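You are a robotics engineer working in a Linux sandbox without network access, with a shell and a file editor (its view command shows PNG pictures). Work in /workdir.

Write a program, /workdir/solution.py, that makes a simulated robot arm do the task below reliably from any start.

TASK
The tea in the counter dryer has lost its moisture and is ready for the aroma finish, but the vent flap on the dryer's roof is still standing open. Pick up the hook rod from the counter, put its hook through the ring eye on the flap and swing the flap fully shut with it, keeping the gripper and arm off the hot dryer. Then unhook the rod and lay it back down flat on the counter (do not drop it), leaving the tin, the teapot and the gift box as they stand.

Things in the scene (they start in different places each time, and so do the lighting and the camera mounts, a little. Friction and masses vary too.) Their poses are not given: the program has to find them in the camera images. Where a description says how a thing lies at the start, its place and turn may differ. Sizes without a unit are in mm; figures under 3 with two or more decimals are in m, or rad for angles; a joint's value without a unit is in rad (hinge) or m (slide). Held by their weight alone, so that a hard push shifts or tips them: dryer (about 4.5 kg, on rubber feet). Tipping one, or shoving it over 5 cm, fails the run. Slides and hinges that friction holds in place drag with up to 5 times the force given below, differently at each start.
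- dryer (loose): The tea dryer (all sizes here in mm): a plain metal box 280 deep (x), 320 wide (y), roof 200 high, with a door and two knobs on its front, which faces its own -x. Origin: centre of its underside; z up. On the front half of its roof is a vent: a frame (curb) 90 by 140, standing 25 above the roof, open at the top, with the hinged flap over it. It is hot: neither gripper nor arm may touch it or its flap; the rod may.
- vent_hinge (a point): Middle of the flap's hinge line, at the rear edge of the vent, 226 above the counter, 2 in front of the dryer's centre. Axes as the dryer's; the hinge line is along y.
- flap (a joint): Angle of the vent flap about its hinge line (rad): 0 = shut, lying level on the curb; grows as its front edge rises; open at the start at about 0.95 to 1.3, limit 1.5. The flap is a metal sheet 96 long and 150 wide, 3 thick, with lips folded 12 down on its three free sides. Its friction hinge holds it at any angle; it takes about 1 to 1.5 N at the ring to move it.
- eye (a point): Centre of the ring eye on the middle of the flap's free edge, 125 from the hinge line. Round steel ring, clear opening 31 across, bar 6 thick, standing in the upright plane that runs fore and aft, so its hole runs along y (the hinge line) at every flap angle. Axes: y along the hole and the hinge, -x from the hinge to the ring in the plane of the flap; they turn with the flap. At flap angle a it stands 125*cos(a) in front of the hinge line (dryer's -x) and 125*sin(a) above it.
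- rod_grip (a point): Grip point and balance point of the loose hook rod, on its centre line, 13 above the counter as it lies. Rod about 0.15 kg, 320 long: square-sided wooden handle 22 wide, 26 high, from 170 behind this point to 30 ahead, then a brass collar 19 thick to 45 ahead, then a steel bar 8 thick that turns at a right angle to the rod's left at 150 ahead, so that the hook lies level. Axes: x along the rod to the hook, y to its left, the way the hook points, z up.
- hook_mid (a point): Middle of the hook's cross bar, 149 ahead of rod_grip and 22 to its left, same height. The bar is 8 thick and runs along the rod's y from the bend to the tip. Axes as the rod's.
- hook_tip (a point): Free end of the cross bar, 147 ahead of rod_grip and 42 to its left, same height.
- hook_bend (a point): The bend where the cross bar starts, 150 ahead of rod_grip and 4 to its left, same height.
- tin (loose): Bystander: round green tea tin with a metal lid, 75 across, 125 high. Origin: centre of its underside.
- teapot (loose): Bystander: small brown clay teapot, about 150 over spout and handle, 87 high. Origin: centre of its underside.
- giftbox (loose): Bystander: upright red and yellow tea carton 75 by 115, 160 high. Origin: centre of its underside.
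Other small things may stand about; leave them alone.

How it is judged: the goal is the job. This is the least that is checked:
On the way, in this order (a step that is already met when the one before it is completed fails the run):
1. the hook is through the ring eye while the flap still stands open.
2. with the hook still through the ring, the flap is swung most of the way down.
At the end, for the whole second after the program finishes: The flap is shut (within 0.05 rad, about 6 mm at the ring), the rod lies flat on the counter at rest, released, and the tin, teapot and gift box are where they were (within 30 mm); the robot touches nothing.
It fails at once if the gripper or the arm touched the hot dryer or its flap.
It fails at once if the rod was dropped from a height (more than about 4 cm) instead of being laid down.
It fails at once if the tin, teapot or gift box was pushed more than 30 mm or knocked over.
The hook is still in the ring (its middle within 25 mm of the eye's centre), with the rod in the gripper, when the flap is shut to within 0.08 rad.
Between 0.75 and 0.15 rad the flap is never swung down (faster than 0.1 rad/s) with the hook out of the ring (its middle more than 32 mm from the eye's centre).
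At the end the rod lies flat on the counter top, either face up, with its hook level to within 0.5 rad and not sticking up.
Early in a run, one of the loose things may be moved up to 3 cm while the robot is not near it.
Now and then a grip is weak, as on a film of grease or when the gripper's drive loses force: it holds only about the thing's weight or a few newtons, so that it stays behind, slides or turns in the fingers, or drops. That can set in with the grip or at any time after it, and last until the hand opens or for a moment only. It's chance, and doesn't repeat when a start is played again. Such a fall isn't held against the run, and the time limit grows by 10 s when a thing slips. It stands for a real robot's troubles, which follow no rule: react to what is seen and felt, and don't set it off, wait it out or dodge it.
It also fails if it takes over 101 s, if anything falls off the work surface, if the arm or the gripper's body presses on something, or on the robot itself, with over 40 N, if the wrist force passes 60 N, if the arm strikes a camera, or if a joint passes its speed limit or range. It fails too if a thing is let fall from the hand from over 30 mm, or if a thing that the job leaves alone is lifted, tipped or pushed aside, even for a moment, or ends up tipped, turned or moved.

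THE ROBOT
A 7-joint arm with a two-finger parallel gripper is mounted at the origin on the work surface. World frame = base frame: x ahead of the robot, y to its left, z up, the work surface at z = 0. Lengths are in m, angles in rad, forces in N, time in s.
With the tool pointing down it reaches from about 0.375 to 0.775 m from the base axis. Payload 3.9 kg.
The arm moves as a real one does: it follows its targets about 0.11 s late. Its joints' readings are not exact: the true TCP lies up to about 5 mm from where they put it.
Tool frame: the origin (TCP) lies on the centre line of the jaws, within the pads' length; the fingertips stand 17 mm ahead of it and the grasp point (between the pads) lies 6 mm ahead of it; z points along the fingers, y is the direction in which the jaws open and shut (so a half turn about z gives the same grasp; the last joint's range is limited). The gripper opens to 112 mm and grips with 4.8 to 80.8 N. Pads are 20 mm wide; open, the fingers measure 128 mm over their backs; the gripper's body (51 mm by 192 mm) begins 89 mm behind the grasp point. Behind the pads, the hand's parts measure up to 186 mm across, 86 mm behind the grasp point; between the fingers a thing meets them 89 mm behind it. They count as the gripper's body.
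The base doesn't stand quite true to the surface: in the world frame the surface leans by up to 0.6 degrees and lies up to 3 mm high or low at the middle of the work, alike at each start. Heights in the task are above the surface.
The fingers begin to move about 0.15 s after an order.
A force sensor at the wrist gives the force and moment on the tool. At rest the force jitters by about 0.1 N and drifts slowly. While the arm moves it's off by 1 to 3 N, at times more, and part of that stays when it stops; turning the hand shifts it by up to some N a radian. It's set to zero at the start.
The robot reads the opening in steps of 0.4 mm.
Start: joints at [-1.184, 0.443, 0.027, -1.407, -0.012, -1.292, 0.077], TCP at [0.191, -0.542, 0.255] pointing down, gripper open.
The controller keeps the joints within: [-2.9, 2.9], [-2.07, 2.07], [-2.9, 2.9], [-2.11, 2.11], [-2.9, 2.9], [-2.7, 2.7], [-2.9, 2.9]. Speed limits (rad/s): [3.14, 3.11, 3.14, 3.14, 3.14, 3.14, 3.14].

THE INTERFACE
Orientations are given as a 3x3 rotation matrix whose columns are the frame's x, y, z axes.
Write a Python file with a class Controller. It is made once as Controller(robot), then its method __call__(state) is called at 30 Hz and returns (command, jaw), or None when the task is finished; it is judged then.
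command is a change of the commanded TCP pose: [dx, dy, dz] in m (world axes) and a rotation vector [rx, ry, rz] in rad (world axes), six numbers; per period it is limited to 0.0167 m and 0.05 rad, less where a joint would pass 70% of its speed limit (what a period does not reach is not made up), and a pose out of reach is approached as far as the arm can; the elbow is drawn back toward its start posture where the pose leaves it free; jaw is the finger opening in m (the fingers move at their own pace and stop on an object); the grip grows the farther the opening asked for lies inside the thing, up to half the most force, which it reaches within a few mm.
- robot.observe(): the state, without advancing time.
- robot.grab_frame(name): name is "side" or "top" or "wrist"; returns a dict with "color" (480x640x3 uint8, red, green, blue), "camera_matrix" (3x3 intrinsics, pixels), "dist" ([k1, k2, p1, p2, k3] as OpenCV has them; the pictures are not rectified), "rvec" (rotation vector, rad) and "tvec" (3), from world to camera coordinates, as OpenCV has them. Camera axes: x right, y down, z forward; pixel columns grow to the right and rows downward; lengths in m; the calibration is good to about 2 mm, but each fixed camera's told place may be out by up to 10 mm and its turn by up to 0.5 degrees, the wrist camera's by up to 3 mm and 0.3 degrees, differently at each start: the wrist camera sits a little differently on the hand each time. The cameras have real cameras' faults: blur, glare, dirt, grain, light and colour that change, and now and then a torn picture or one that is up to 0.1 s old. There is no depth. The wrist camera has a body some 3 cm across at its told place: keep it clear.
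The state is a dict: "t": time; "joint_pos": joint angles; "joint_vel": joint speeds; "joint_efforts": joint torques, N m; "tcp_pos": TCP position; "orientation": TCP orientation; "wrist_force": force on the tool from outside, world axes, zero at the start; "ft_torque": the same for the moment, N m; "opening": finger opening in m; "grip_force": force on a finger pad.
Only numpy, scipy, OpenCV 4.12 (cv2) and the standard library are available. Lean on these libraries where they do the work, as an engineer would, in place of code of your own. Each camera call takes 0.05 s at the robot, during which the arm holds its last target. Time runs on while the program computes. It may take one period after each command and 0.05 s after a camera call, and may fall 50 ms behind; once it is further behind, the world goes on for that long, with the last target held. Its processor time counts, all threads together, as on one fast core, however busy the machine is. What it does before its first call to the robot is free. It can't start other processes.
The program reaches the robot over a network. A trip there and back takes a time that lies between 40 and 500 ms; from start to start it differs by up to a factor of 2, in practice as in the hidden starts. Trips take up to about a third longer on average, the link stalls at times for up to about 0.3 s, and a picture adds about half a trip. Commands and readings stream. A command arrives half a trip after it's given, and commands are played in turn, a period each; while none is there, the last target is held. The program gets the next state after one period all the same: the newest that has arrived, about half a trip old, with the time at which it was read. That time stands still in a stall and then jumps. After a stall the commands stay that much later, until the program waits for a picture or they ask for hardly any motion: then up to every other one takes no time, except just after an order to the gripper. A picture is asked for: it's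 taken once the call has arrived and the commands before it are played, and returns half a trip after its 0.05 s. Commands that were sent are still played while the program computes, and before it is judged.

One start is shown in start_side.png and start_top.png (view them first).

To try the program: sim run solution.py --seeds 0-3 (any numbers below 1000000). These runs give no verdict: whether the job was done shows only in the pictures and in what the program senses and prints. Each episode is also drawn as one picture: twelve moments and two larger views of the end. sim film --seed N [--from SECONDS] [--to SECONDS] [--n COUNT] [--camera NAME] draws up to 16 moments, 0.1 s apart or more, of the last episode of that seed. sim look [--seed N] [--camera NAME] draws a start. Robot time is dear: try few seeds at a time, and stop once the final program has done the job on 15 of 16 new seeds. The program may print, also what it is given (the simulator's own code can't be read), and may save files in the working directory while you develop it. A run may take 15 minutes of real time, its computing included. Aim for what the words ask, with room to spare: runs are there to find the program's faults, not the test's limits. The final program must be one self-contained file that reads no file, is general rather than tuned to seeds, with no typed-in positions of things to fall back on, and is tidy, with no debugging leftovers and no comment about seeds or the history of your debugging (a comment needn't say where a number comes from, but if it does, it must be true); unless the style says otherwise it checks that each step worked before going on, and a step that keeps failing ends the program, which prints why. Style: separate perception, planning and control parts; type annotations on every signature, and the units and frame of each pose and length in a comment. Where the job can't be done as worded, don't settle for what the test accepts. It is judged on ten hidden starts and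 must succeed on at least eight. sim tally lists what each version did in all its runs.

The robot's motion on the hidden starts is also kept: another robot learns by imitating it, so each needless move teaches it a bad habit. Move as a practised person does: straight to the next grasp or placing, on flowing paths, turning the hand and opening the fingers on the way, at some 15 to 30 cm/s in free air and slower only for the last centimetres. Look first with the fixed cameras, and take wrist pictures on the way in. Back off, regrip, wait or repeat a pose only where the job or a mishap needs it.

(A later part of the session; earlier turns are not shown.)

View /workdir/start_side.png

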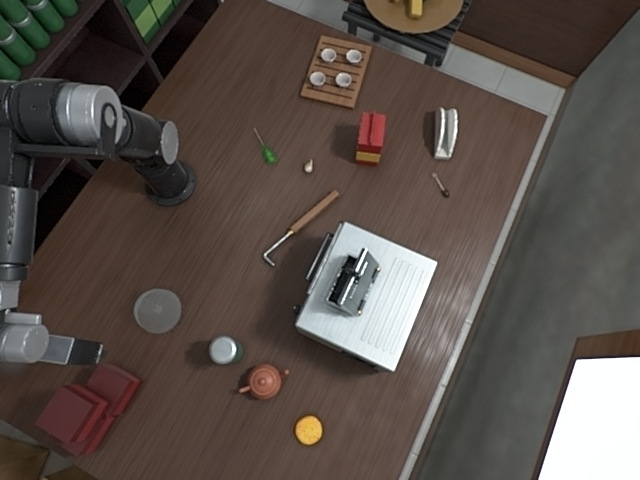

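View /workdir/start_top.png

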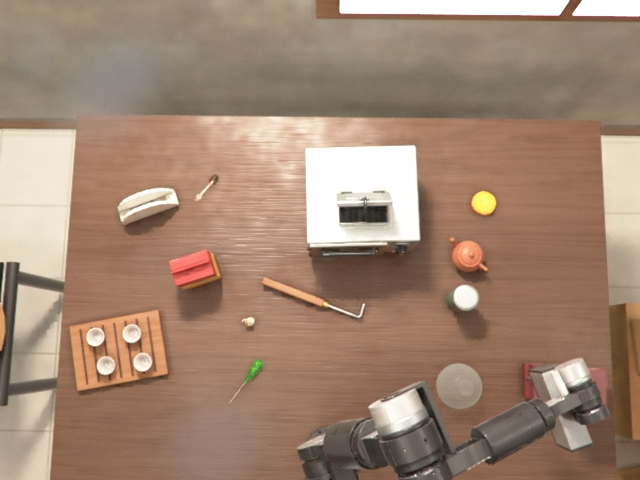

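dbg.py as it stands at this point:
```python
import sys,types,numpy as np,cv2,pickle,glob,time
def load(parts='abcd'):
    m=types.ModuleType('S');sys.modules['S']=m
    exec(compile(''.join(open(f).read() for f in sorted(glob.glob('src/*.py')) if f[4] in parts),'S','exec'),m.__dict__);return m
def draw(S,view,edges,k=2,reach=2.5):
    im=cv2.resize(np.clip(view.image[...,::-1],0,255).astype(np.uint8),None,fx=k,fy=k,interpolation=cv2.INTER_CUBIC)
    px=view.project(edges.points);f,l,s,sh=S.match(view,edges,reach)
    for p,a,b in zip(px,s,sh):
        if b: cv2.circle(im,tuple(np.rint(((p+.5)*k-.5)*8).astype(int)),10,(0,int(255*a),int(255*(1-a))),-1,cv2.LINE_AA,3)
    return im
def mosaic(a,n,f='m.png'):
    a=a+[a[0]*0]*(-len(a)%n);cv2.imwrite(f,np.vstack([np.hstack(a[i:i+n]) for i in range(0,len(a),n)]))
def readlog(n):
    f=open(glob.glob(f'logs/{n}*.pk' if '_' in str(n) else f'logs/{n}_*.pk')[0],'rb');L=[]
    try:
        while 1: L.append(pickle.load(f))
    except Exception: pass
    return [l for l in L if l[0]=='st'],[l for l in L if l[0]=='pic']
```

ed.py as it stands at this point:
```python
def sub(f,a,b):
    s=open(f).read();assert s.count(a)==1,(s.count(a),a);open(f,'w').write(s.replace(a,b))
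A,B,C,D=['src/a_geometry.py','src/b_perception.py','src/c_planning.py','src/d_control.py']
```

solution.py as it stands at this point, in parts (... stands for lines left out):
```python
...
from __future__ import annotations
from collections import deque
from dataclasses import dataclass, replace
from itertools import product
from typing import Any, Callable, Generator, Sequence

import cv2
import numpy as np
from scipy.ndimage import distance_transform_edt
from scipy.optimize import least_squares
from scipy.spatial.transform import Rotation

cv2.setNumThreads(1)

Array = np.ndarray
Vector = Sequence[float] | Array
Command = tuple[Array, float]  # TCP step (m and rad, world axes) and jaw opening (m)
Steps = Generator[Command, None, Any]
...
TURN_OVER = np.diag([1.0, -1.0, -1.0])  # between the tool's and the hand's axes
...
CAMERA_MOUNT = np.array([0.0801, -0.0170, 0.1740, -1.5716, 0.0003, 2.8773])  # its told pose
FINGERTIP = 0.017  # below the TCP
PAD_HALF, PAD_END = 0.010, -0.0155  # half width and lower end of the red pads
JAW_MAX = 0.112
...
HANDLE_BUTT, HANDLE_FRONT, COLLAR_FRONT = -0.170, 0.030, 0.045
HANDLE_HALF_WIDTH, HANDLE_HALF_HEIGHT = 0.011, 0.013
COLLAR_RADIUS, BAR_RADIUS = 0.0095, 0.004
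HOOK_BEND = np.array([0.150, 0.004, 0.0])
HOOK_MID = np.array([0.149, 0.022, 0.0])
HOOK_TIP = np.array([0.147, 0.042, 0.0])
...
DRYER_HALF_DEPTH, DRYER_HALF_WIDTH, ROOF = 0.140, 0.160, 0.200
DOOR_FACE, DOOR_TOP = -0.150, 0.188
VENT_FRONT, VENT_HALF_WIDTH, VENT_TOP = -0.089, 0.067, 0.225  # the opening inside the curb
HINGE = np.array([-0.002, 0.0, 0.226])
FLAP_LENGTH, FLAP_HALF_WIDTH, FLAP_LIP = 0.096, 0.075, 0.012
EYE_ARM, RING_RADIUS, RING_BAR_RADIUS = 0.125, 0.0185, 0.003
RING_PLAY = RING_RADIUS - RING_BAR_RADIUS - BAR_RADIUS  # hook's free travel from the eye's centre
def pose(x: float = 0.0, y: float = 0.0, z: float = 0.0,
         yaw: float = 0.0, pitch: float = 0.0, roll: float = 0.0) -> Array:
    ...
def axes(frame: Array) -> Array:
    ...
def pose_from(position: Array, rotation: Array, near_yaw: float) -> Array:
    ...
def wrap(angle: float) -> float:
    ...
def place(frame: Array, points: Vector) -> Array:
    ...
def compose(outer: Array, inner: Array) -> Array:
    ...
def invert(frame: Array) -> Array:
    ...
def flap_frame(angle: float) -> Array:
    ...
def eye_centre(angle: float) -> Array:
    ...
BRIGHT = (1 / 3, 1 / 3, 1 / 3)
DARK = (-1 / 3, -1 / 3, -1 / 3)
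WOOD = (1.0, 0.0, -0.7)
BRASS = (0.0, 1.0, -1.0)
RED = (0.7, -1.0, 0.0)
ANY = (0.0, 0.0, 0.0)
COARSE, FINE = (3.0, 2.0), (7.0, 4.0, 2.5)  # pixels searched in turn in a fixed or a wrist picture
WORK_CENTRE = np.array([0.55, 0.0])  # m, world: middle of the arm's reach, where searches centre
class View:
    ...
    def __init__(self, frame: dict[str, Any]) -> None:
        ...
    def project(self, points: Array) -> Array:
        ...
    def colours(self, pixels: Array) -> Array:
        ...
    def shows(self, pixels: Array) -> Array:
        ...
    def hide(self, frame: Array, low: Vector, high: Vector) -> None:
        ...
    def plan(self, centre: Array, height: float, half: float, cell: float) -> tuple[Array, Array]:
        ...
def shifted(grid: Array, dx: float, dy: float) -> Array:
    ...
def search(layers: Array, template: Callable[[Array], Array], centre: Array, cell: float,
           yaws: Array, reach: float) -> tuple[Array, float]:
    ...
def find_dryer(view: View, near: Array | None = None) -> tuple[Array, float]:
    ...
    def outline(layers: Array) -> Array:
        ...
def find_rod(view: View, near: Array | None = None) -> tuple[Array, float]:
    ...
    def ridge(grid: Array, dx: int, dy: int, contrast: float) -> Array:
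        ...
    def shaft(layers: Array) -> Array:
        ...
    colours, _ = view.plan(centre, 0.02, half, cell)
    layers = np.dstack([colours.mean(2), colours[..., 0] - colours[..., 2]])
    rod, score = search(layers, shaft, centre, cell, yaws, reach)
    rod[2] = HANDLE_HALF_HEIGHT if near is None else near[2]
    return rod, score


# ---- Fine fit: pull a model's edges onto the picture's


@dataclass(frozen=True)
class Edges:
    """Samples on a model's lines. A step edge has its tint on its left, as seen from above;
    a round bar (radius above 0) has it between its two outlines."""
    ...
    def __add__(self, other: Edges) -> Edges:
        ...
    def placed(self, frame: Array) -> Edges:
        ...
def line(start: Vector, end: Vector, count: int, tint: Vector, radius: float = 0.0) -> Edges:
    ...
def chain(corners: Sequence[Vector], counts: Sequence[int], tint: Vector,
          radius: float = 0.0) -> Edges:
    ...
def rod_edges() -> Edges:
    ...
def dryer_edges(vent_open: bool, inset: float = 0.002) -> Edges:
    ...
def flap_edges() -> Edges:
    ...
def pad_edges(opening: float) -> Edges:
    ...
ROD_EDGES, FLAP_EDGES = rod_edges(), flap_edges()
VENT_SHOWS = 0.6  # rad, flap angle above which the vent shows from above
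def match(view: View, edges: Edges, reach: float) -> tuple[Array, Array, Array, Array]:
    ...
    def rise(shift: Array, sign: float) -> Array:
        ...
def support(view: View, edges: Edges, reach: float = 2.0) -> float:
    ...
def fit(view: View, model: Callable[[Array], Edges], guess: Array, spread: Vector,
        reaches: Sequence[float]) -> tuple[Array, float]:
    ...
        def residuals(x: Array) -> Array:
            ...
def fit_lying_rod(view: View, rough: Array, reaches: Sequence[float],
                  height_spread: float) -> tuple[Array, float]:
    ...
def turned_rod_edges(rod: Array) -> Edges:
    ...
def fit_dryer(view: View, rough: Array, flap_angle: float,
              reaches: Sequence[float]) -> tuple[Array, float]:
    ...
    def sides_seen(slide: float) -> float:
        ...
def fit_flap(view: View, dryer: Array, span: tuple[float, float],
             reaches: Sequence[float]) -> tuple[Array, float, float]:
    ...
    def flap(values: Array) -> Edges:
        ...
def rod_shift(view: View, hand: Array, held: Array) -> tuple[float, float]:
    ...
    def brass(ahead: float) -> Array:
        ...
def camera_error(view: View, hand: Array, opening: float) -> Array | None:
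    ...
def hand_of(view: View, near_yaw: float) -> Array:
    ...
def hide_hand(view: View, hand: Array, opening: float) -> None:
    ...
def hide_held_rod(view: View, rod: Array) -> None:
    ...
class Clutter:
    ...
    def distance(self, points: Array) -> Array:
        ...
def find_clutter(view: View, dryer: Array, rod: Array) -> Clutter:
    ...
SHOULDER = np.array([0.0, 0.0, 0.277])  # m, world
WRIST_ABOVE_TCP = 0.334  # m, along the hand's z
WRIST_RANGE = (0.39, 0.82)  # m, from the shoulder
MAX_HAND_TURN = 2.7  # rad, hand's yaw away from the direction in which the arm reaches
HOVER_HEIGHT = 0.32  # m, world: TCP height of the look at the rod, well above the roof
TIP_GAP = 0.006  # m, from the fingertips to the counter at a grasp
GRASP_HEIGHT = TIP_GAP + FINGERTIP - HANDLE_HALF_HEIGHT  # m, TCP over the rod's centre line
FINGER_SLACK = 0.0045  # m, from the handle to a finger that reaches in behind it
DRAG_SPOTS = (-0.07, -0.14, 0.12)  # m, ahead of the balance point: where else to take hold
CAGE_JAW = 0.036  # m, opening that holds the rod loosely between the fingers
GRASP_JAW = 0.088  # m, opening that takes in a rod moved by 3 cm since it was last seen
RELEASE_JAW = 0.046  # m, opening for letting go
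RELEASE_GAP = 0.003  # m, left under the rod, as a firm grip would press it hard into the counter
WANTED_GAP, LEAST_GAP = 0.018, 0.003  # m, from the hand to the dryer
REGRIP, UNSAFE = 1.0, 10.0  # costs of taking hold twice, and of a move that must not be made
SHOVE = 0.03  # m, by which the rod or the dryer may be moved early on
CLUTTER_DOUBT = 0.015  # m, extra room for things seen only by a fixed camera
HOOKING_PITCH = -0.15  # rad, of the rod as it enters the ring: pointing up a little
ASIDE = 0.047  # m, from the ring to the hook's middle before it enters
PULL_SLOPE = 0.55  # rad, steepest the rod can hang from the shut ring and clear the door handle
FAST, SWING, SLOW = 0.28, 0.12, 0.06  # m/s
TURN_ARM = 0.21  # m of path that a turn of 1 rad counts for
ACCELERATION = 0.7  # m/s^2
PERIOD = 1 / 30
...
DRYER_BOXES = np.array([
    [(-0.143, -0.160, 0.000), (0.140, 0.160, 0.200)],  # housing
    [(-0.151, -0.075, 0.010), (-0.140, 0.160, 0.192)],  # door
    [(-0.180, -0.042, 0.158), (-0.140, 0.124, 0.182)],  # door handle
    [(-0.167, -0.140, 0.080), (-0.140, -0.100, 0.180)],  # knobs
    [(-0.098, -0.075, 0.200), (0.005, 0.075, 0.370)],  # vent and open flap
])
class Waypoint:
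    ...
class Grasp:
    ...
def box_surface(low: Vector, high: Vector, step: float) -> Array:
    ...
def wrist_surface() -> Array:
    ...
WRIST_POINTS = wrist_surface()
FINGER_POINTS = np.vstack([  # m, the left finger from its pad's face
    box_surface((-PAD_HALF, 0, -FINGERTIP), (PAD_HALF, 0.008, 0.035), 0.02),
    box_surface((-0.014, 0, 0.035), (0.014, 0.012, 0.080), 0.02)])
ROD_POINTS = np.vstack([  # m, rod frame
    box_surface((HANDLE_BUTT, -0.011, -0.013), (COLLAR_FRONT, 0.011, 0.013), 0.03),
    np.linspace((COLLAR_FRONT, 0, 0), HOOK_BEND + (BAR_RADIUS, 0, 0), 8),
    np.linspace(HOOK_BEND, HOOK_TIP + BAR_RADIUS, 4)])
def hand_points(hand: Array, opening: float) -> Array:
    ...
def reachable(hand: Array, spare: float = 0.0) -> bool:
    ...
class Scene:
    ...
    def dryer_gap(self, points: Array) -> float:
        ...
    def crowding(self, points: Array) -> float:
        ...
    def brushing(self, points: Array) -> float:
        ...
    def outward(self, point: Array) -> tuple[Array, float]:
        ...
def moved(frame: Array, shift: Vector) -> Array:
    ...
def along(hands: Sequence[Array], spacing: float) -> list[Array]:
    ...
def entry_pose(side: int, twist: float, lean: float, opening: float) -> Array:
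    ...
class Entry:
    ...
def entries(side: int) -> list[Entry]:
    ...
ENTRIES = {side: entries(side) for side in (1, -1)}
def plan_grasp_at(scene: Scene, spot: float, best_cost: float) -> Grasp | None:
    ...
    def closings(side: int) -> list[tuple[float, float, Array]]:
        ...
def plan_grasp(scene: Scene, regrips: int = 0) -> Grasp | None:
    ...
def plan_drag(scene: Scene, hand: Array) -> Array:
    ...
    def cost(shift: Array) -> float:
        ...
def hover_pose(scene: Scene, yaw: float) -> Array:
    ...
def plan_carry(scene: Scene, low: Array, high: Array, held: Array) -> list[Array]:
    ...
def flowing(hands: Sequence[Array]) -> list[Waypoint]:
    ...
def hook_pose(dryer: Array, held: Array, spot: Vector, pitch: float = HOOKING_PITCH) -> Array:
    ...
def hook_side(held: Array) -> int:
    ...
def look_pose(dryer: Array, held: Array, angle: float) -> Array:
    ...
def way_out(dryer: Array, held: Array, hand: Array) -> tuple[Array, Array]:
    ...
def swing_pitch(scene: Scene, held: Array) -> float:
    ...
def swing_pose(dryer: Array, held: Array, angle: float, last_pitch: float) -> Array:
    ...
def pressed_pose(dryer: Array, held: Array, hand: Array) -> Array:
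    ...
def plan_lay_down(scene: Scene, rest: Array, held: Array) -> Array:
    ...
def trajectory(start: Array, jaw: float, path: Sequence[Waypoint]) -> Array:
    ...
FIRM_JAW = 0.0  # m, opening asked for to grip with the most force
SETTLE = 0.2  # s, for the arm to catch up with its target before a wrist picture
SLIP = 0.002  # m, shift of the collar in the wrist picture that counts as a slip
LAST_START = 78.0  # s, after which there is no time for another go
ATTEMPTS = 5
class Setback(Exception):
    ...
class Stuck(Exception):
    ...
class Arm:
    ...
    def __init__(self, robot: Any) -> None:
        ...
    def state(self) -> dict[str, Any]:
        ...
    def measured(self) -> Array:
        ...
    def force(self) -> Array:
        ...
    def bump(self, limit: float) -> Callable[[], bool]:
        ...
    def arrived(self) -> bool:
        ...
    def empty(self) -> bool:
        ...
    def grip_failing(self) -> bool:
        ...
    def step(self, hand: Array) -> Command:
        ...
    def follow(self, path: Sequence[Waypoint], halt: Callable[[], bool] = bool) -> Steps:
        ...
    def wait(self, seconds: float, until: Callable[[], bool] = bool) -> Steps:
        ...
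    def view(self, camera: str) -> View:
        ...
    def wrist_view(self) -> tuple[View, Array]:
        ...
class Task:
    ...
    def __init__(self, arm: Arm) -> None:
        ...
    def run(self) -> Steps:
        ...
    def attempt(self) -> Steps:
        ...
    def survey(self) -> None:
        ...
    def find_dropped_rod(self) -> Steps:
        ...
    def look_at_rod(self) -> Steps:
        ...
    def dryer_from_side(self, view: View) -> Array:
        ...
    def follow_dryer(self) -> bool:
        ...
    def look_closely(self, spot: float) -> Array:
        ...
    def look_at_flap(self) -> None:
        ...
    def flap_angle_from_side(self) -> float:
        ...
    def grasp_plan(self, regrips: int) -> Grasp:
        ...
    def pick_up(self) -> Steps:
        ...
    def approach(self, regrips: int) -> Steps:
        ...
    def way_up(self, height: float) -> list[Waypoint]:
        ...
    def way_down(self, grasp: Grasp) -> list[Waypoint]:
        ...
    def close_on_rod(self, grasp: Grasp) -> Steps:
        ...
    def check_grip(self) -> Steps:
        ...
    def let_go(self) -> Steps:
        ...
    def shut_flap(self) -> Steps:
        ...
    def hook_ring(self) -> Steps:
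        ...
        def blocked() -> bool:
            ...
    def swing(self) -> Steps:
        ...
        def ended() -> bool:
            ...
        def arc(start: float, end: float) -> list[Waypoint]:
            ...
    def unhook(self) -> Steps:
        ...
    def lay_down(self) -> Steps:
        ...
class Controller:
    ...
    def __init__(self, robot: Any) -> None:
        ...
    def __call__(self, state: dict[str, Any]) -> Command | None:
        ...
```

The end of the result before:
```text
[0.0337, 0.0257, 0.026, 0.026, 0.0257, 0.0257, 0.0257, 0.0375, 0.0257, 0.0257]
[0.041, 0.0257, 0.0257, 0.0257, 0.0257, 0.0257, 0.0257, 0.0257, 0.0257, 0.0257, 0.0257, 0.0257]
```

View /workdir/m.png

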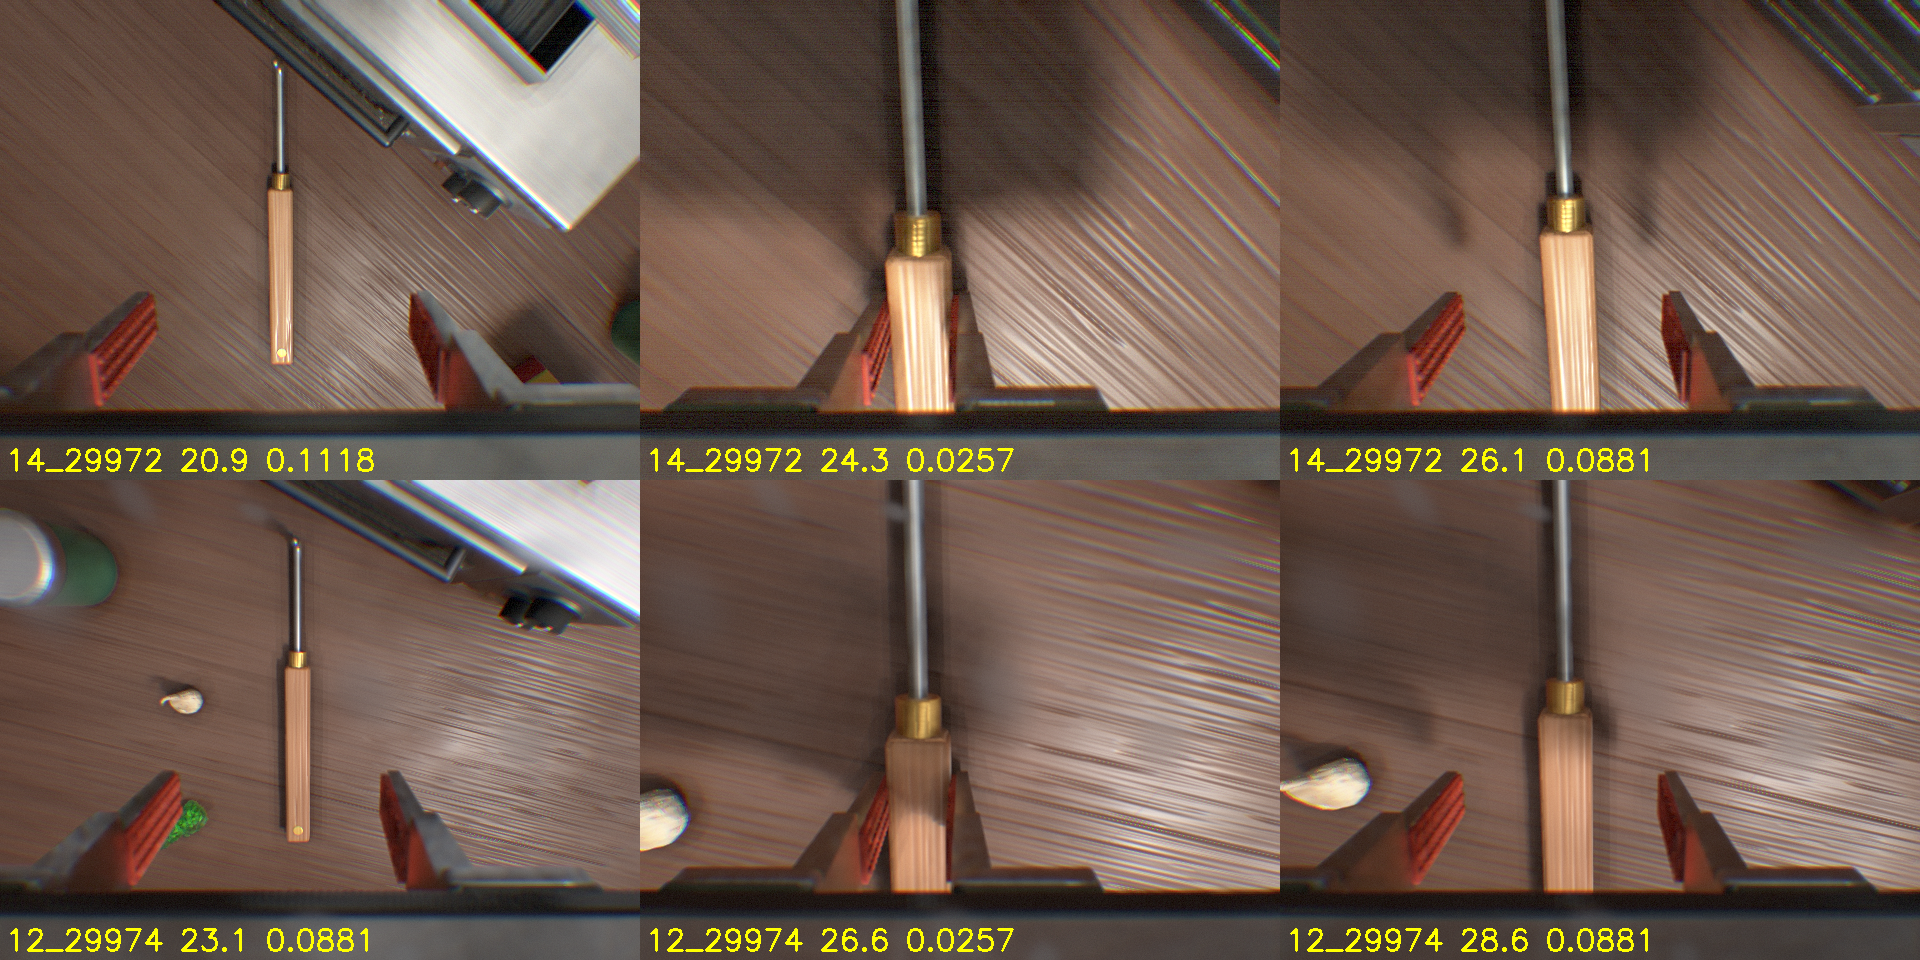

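```bash
cd /workdir && python3 -c "
from dbg import *
st,p=readlog('11_29973');a=[]
a.append(cv2.resize(p[-1][2]['color'][170:350,250:430,::-1],None,fx=4,fy=4,interpolation=cv2.INTER_CUBIC))
a.append(cv2.resize(p[-2][2]['color'][200:380,230:410,::-1],None,fx=4,fy=4,interpolation=cv2.INTER_CUBIC))
mosaic(a,2)
for _,tag,s,tg,j in st:
  if 17<s['t']<18.6: print(round(s['t'],2),round(s['opening'],4),round(s['grip_force'],1),s['tcp_pos'].round(3),tg[2].round(3),j,tag[-20:])
" | awk 'NR%2'
```

View /workdir/m.png

```text
17.01 0.0218 40.4 [ 0.451 -0.077  0.261] 0.2 0.0 _flap/_/swing/follow
17.07 0.0218 40.4 [ 0.448 -0.076  0.254] 0.196 0.0 _flap/_/swing/follow
17.14 0.0218 40.4 [ 0.446 -0.076  0.246] 0.192 0.0 _flap/_/swing/follow
17.21 0.0218 40.4 [ 0.444 -0.076  0.24 ] 0.19 0.0 _flap/_/swing/follow
17.27 0.0218 40.4 [ 0.442 -0.076  0.233] 0.189 0.0 _flap/_/swing/follow
17.34 0.0218 40.4 [ 0.441 -0.076  0.227] 0.188 0.0 _flap/_/swing/follow
17.41 0.0218 40.4 [ 0.441 -0.076  0.219] 0.188 0.0 _flap/_/swing/follow
17.48 0.0218 40.4 [ 0.441 -0.076  0.211] 0.187 0.0 _flap/_/swing/follow
17.55 0.0218 40.4 [ 0.44  -0.076  0.205] 0.186 0.0 _flap/_/swing/follow
17.61 0.0226 0.1 [ 0.44  -0.076  0.2  ] 0.185 0.0 _flap/_/swing/follow
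17.68 0.0287 0.0 [ 0.438 -0.076  0.195] 0.185 0.0 _flap/_/swing/follow
17.69 0.0303 0.0 [ 0.438 -0.076  0.194] 0.185 0.0 _flap/_/swing/follow
18.52 0.0004 0.0 [ 0.439 -0.075  0.185] 0.188 0.0 _flap/_/swing/follow
```

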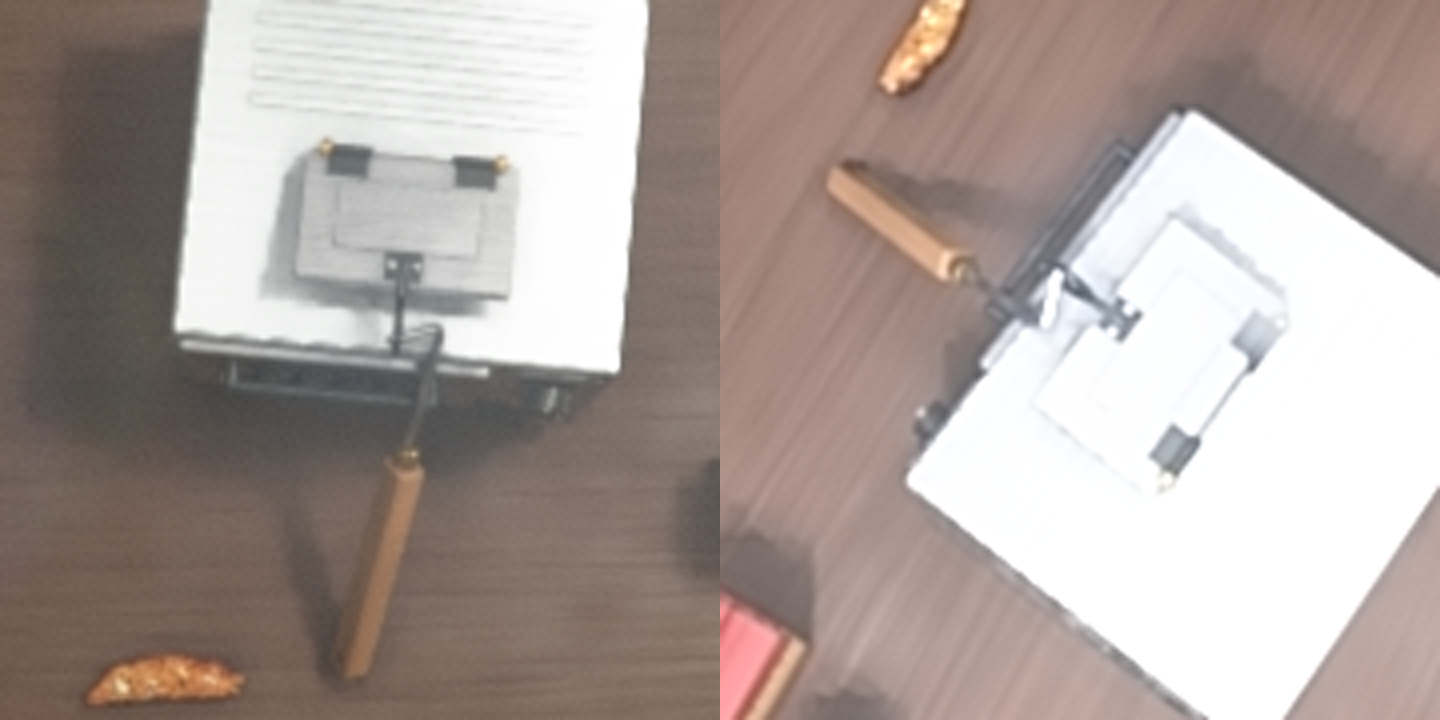

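```bash
cd /workdir && python3 - <<'E'
from ed import *
T='src/e_task.py'
sub(A,"import least_squares","import differential_evolution, least_squares")
sub(B,'''# ---- Fine fit: pull''','''def find_leaning_rod(views: Sequence[View], dryer: Array) -> tuple[Array, float]:
    """Pose (world, without roll) of the rod leaning on the dryer's front, and a score up to 1.

    It is the pose that puts the handle on a wooden stripe in all the views at once.
    """
    stations = np.r_[np.linspace(HANDLE_BUTT + 0.008, HANDLE_FRONT - 0.004, 10),
                     HANDLE_BUTT - 0.012, COLLAR_FRONT + 0.008]  # m along the rod

    def mismatch(rods: Array) -> Array:
        yaw, pitch = rods[3], rods[4]
        ahead = np.c_[np.cos(yaw) * np.cos(pitch), np.sin(yaw) * np.cos(pitch), -np.sin(pitch)]
        points = place(dryer, rods[:3].T[:, None] + stations[:, None] * ahead[:, None])
        scores = []
        for view in views:
            sight = points - view.centre
            across = np.cross(sight, (points[:, 1] - points[:, 0])[:, None])
            across /= np.linalg.norm(across, axis=2, keepdims=True)
            wood = np.array([view.colours(view.project(points + offset * across)) @ WOOD
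                             for offset in (-0.018, -0.008, 0.0, 0.008, 0.018)])
            stripe = np.tanh((wood[1:4].mean(0) - np.maximum(wood[0], wood[4])) / 25)
            scores.append(stripe[:, :-2].mean(1) - 0.1 * np.maximum(stripe[:, -2:], 0).sum(1))
        return -np.mean(scores, axis=0)

    bounds = [(-0.30, -0.15), (-0.14, 0.14), (0.06, 0.23), (-0.7, 0.7), (-1.35, -0.4)]
    best = differential_evolution(mismatch, bounds, strategy="rand1bin", popsize=50, maxiter=120,
                                  recombination=0.9, mutation=(0.3, 0.8), polish=False,
                                  vectorized=True, updating="deferred")
    return compose(dryer, pose(*best.x)), float(-best.fun)


# ---- Fine fit: pull''')
E
cat > t12.py <<'E'
from dbg import *
S=load('abc');np.set_printoptions(precision=4,suppress=True,linewidth=200)
for n,D in (('11_29973',S.pose(.7133,-.0872,-.0037,-.1264)),('12_29974',S.pose(.7402,.0611,0,-.2293))):
  st,p=readlog(n);p=[x for x in p if x[1]!='wrist'];p=p[-2:] if n[1]=='1' else p[5:7]
  V=[S.View(x[2]) for x in p]
  for v in V:
    d=S.fit_dryer(v,S.find_dryer(v,D)[0],0,S.COARSE)[0];v.centre=v.centre+(D-d)[:3]
  for i in range(8):
    t=time.time();r,s=S.find_leaning_rod(V,D);l=S.compose(S.invert(D),r);print(l,round(s,2),S.place(l,[(-.17,0,0),S.HOOK_MID]).ravel(),round(time.time()-t,2))
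  if n[1]=='1':mosaic([draw(S,v,S.ROD_EDGES.placed(r),3)[450:1150,650:1350] for v in V],2)
E
python3 t12.py
```

View /workdir/m.png

```text
[-0.237  -0.0172  0.1291 -0.119  -0.7101  0.    ] 0.78 [-0.365  -0.0018  0.0182 -0.1222 -0.0087  0.2262] 0.35
[-0.2381 -0.0173  0.1312 -0.1118 -0.7169  0.    ] 0.78 [-0.3654 -0.003   0.0195 -0.124  -0.008   0.2291] 0.34
[-0.2377 -0.0181  0.1317 -0.1143 -0.7109  0.    ] 0.78 [-0.3657 -0.0034  0.0207 -0.123  -0.0091  0.2289] 0.27
[-0.239  -0.0173  0.1297 -0.1187 -0.7117  0.    ] 0.78 [-0.3669 -0.002   0.0187 -0.1244 -0.0088  0.227 ] 0.27
[-0.2372 -0.0176  0.1307 -0.1125 -0.6945  0.    ] 0.78 [-0.367  -0.0029  0.0219 -0.121  -0.0086  0.2261] 0.27
[-0.237  -0.0176  0.1299 -0.1195 -0.718   0.    ] 0.78 [-0.3642 -0.0023  0.0181 -0.123  -0.0091  0.2279] 0.27
[-0.2381 -0.0175  0.1304 -0.1152 -0.7167  0.    ] 0.78 [-0.3654 -0.0028  0.0187 -0.1239 -0.0085  0.2283] 0.25
[-0.2374 -0.0177  0.1321 -0.1142 -0.7125  0.    ] 0.79 [-0.3652 -0.003   0.0209 -0.1229 -0.0087  0.2295] 0.25
[-0.2889  0.0167  0.0849 -0.1006 -1.3488  0.    ] 0.43 [-0.3261  0.0205 -0.0809 -0.254   0.0353  0.2303] 0.62
[-0.2886  0.0177  0.0717 -0.0806 -1.347   0.    ] 0.43 [-0.3262  0.0208 -0.0941 -0.2539  0.037   0.217 ] 0.54
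[-0.2888  0.0172  0.0671 -0.0925 -1.3376  0.    ] 0.43 [-0.3279  0.0208 -0.0983 -0.2525  0.0359  0.2121] 0.66
[-0.2892  0.0156  0.0749 -0.111  -1.3365  0.    ] 0.43 [-0.3285  0.02   -0.0904 -0.2524  0.0337  0.2199] 0.67
[-0.2889  0.0177  0.0618 -0.0574 -1.3311  0.    ] 0.43 [-0.3292  0.02   -0.1033 -0.2524  0.0376  0.2065] 0.55
[-0.2895  0.0176  0.0604 -0.0174 -1.3134  0.    ] 0.43 [-0.3328  0.0183 -0.104  -0.2512  0.0389  0.2045] 0.61
[-0.2891  0.0164  0.0815 -0.1384 -1.3499  0.    ] 0.43 [-0.326   0.0215 -0.0844 -0.2538  0.0337  0.2269] 0.63
[-0.2887  0.0173  0.0669 -0.1158 -1.3455  0.    ] 0.43 [-0.3264  0.0217 -0.0988 -0.2531  0.0353  0.2121] 0.62
```

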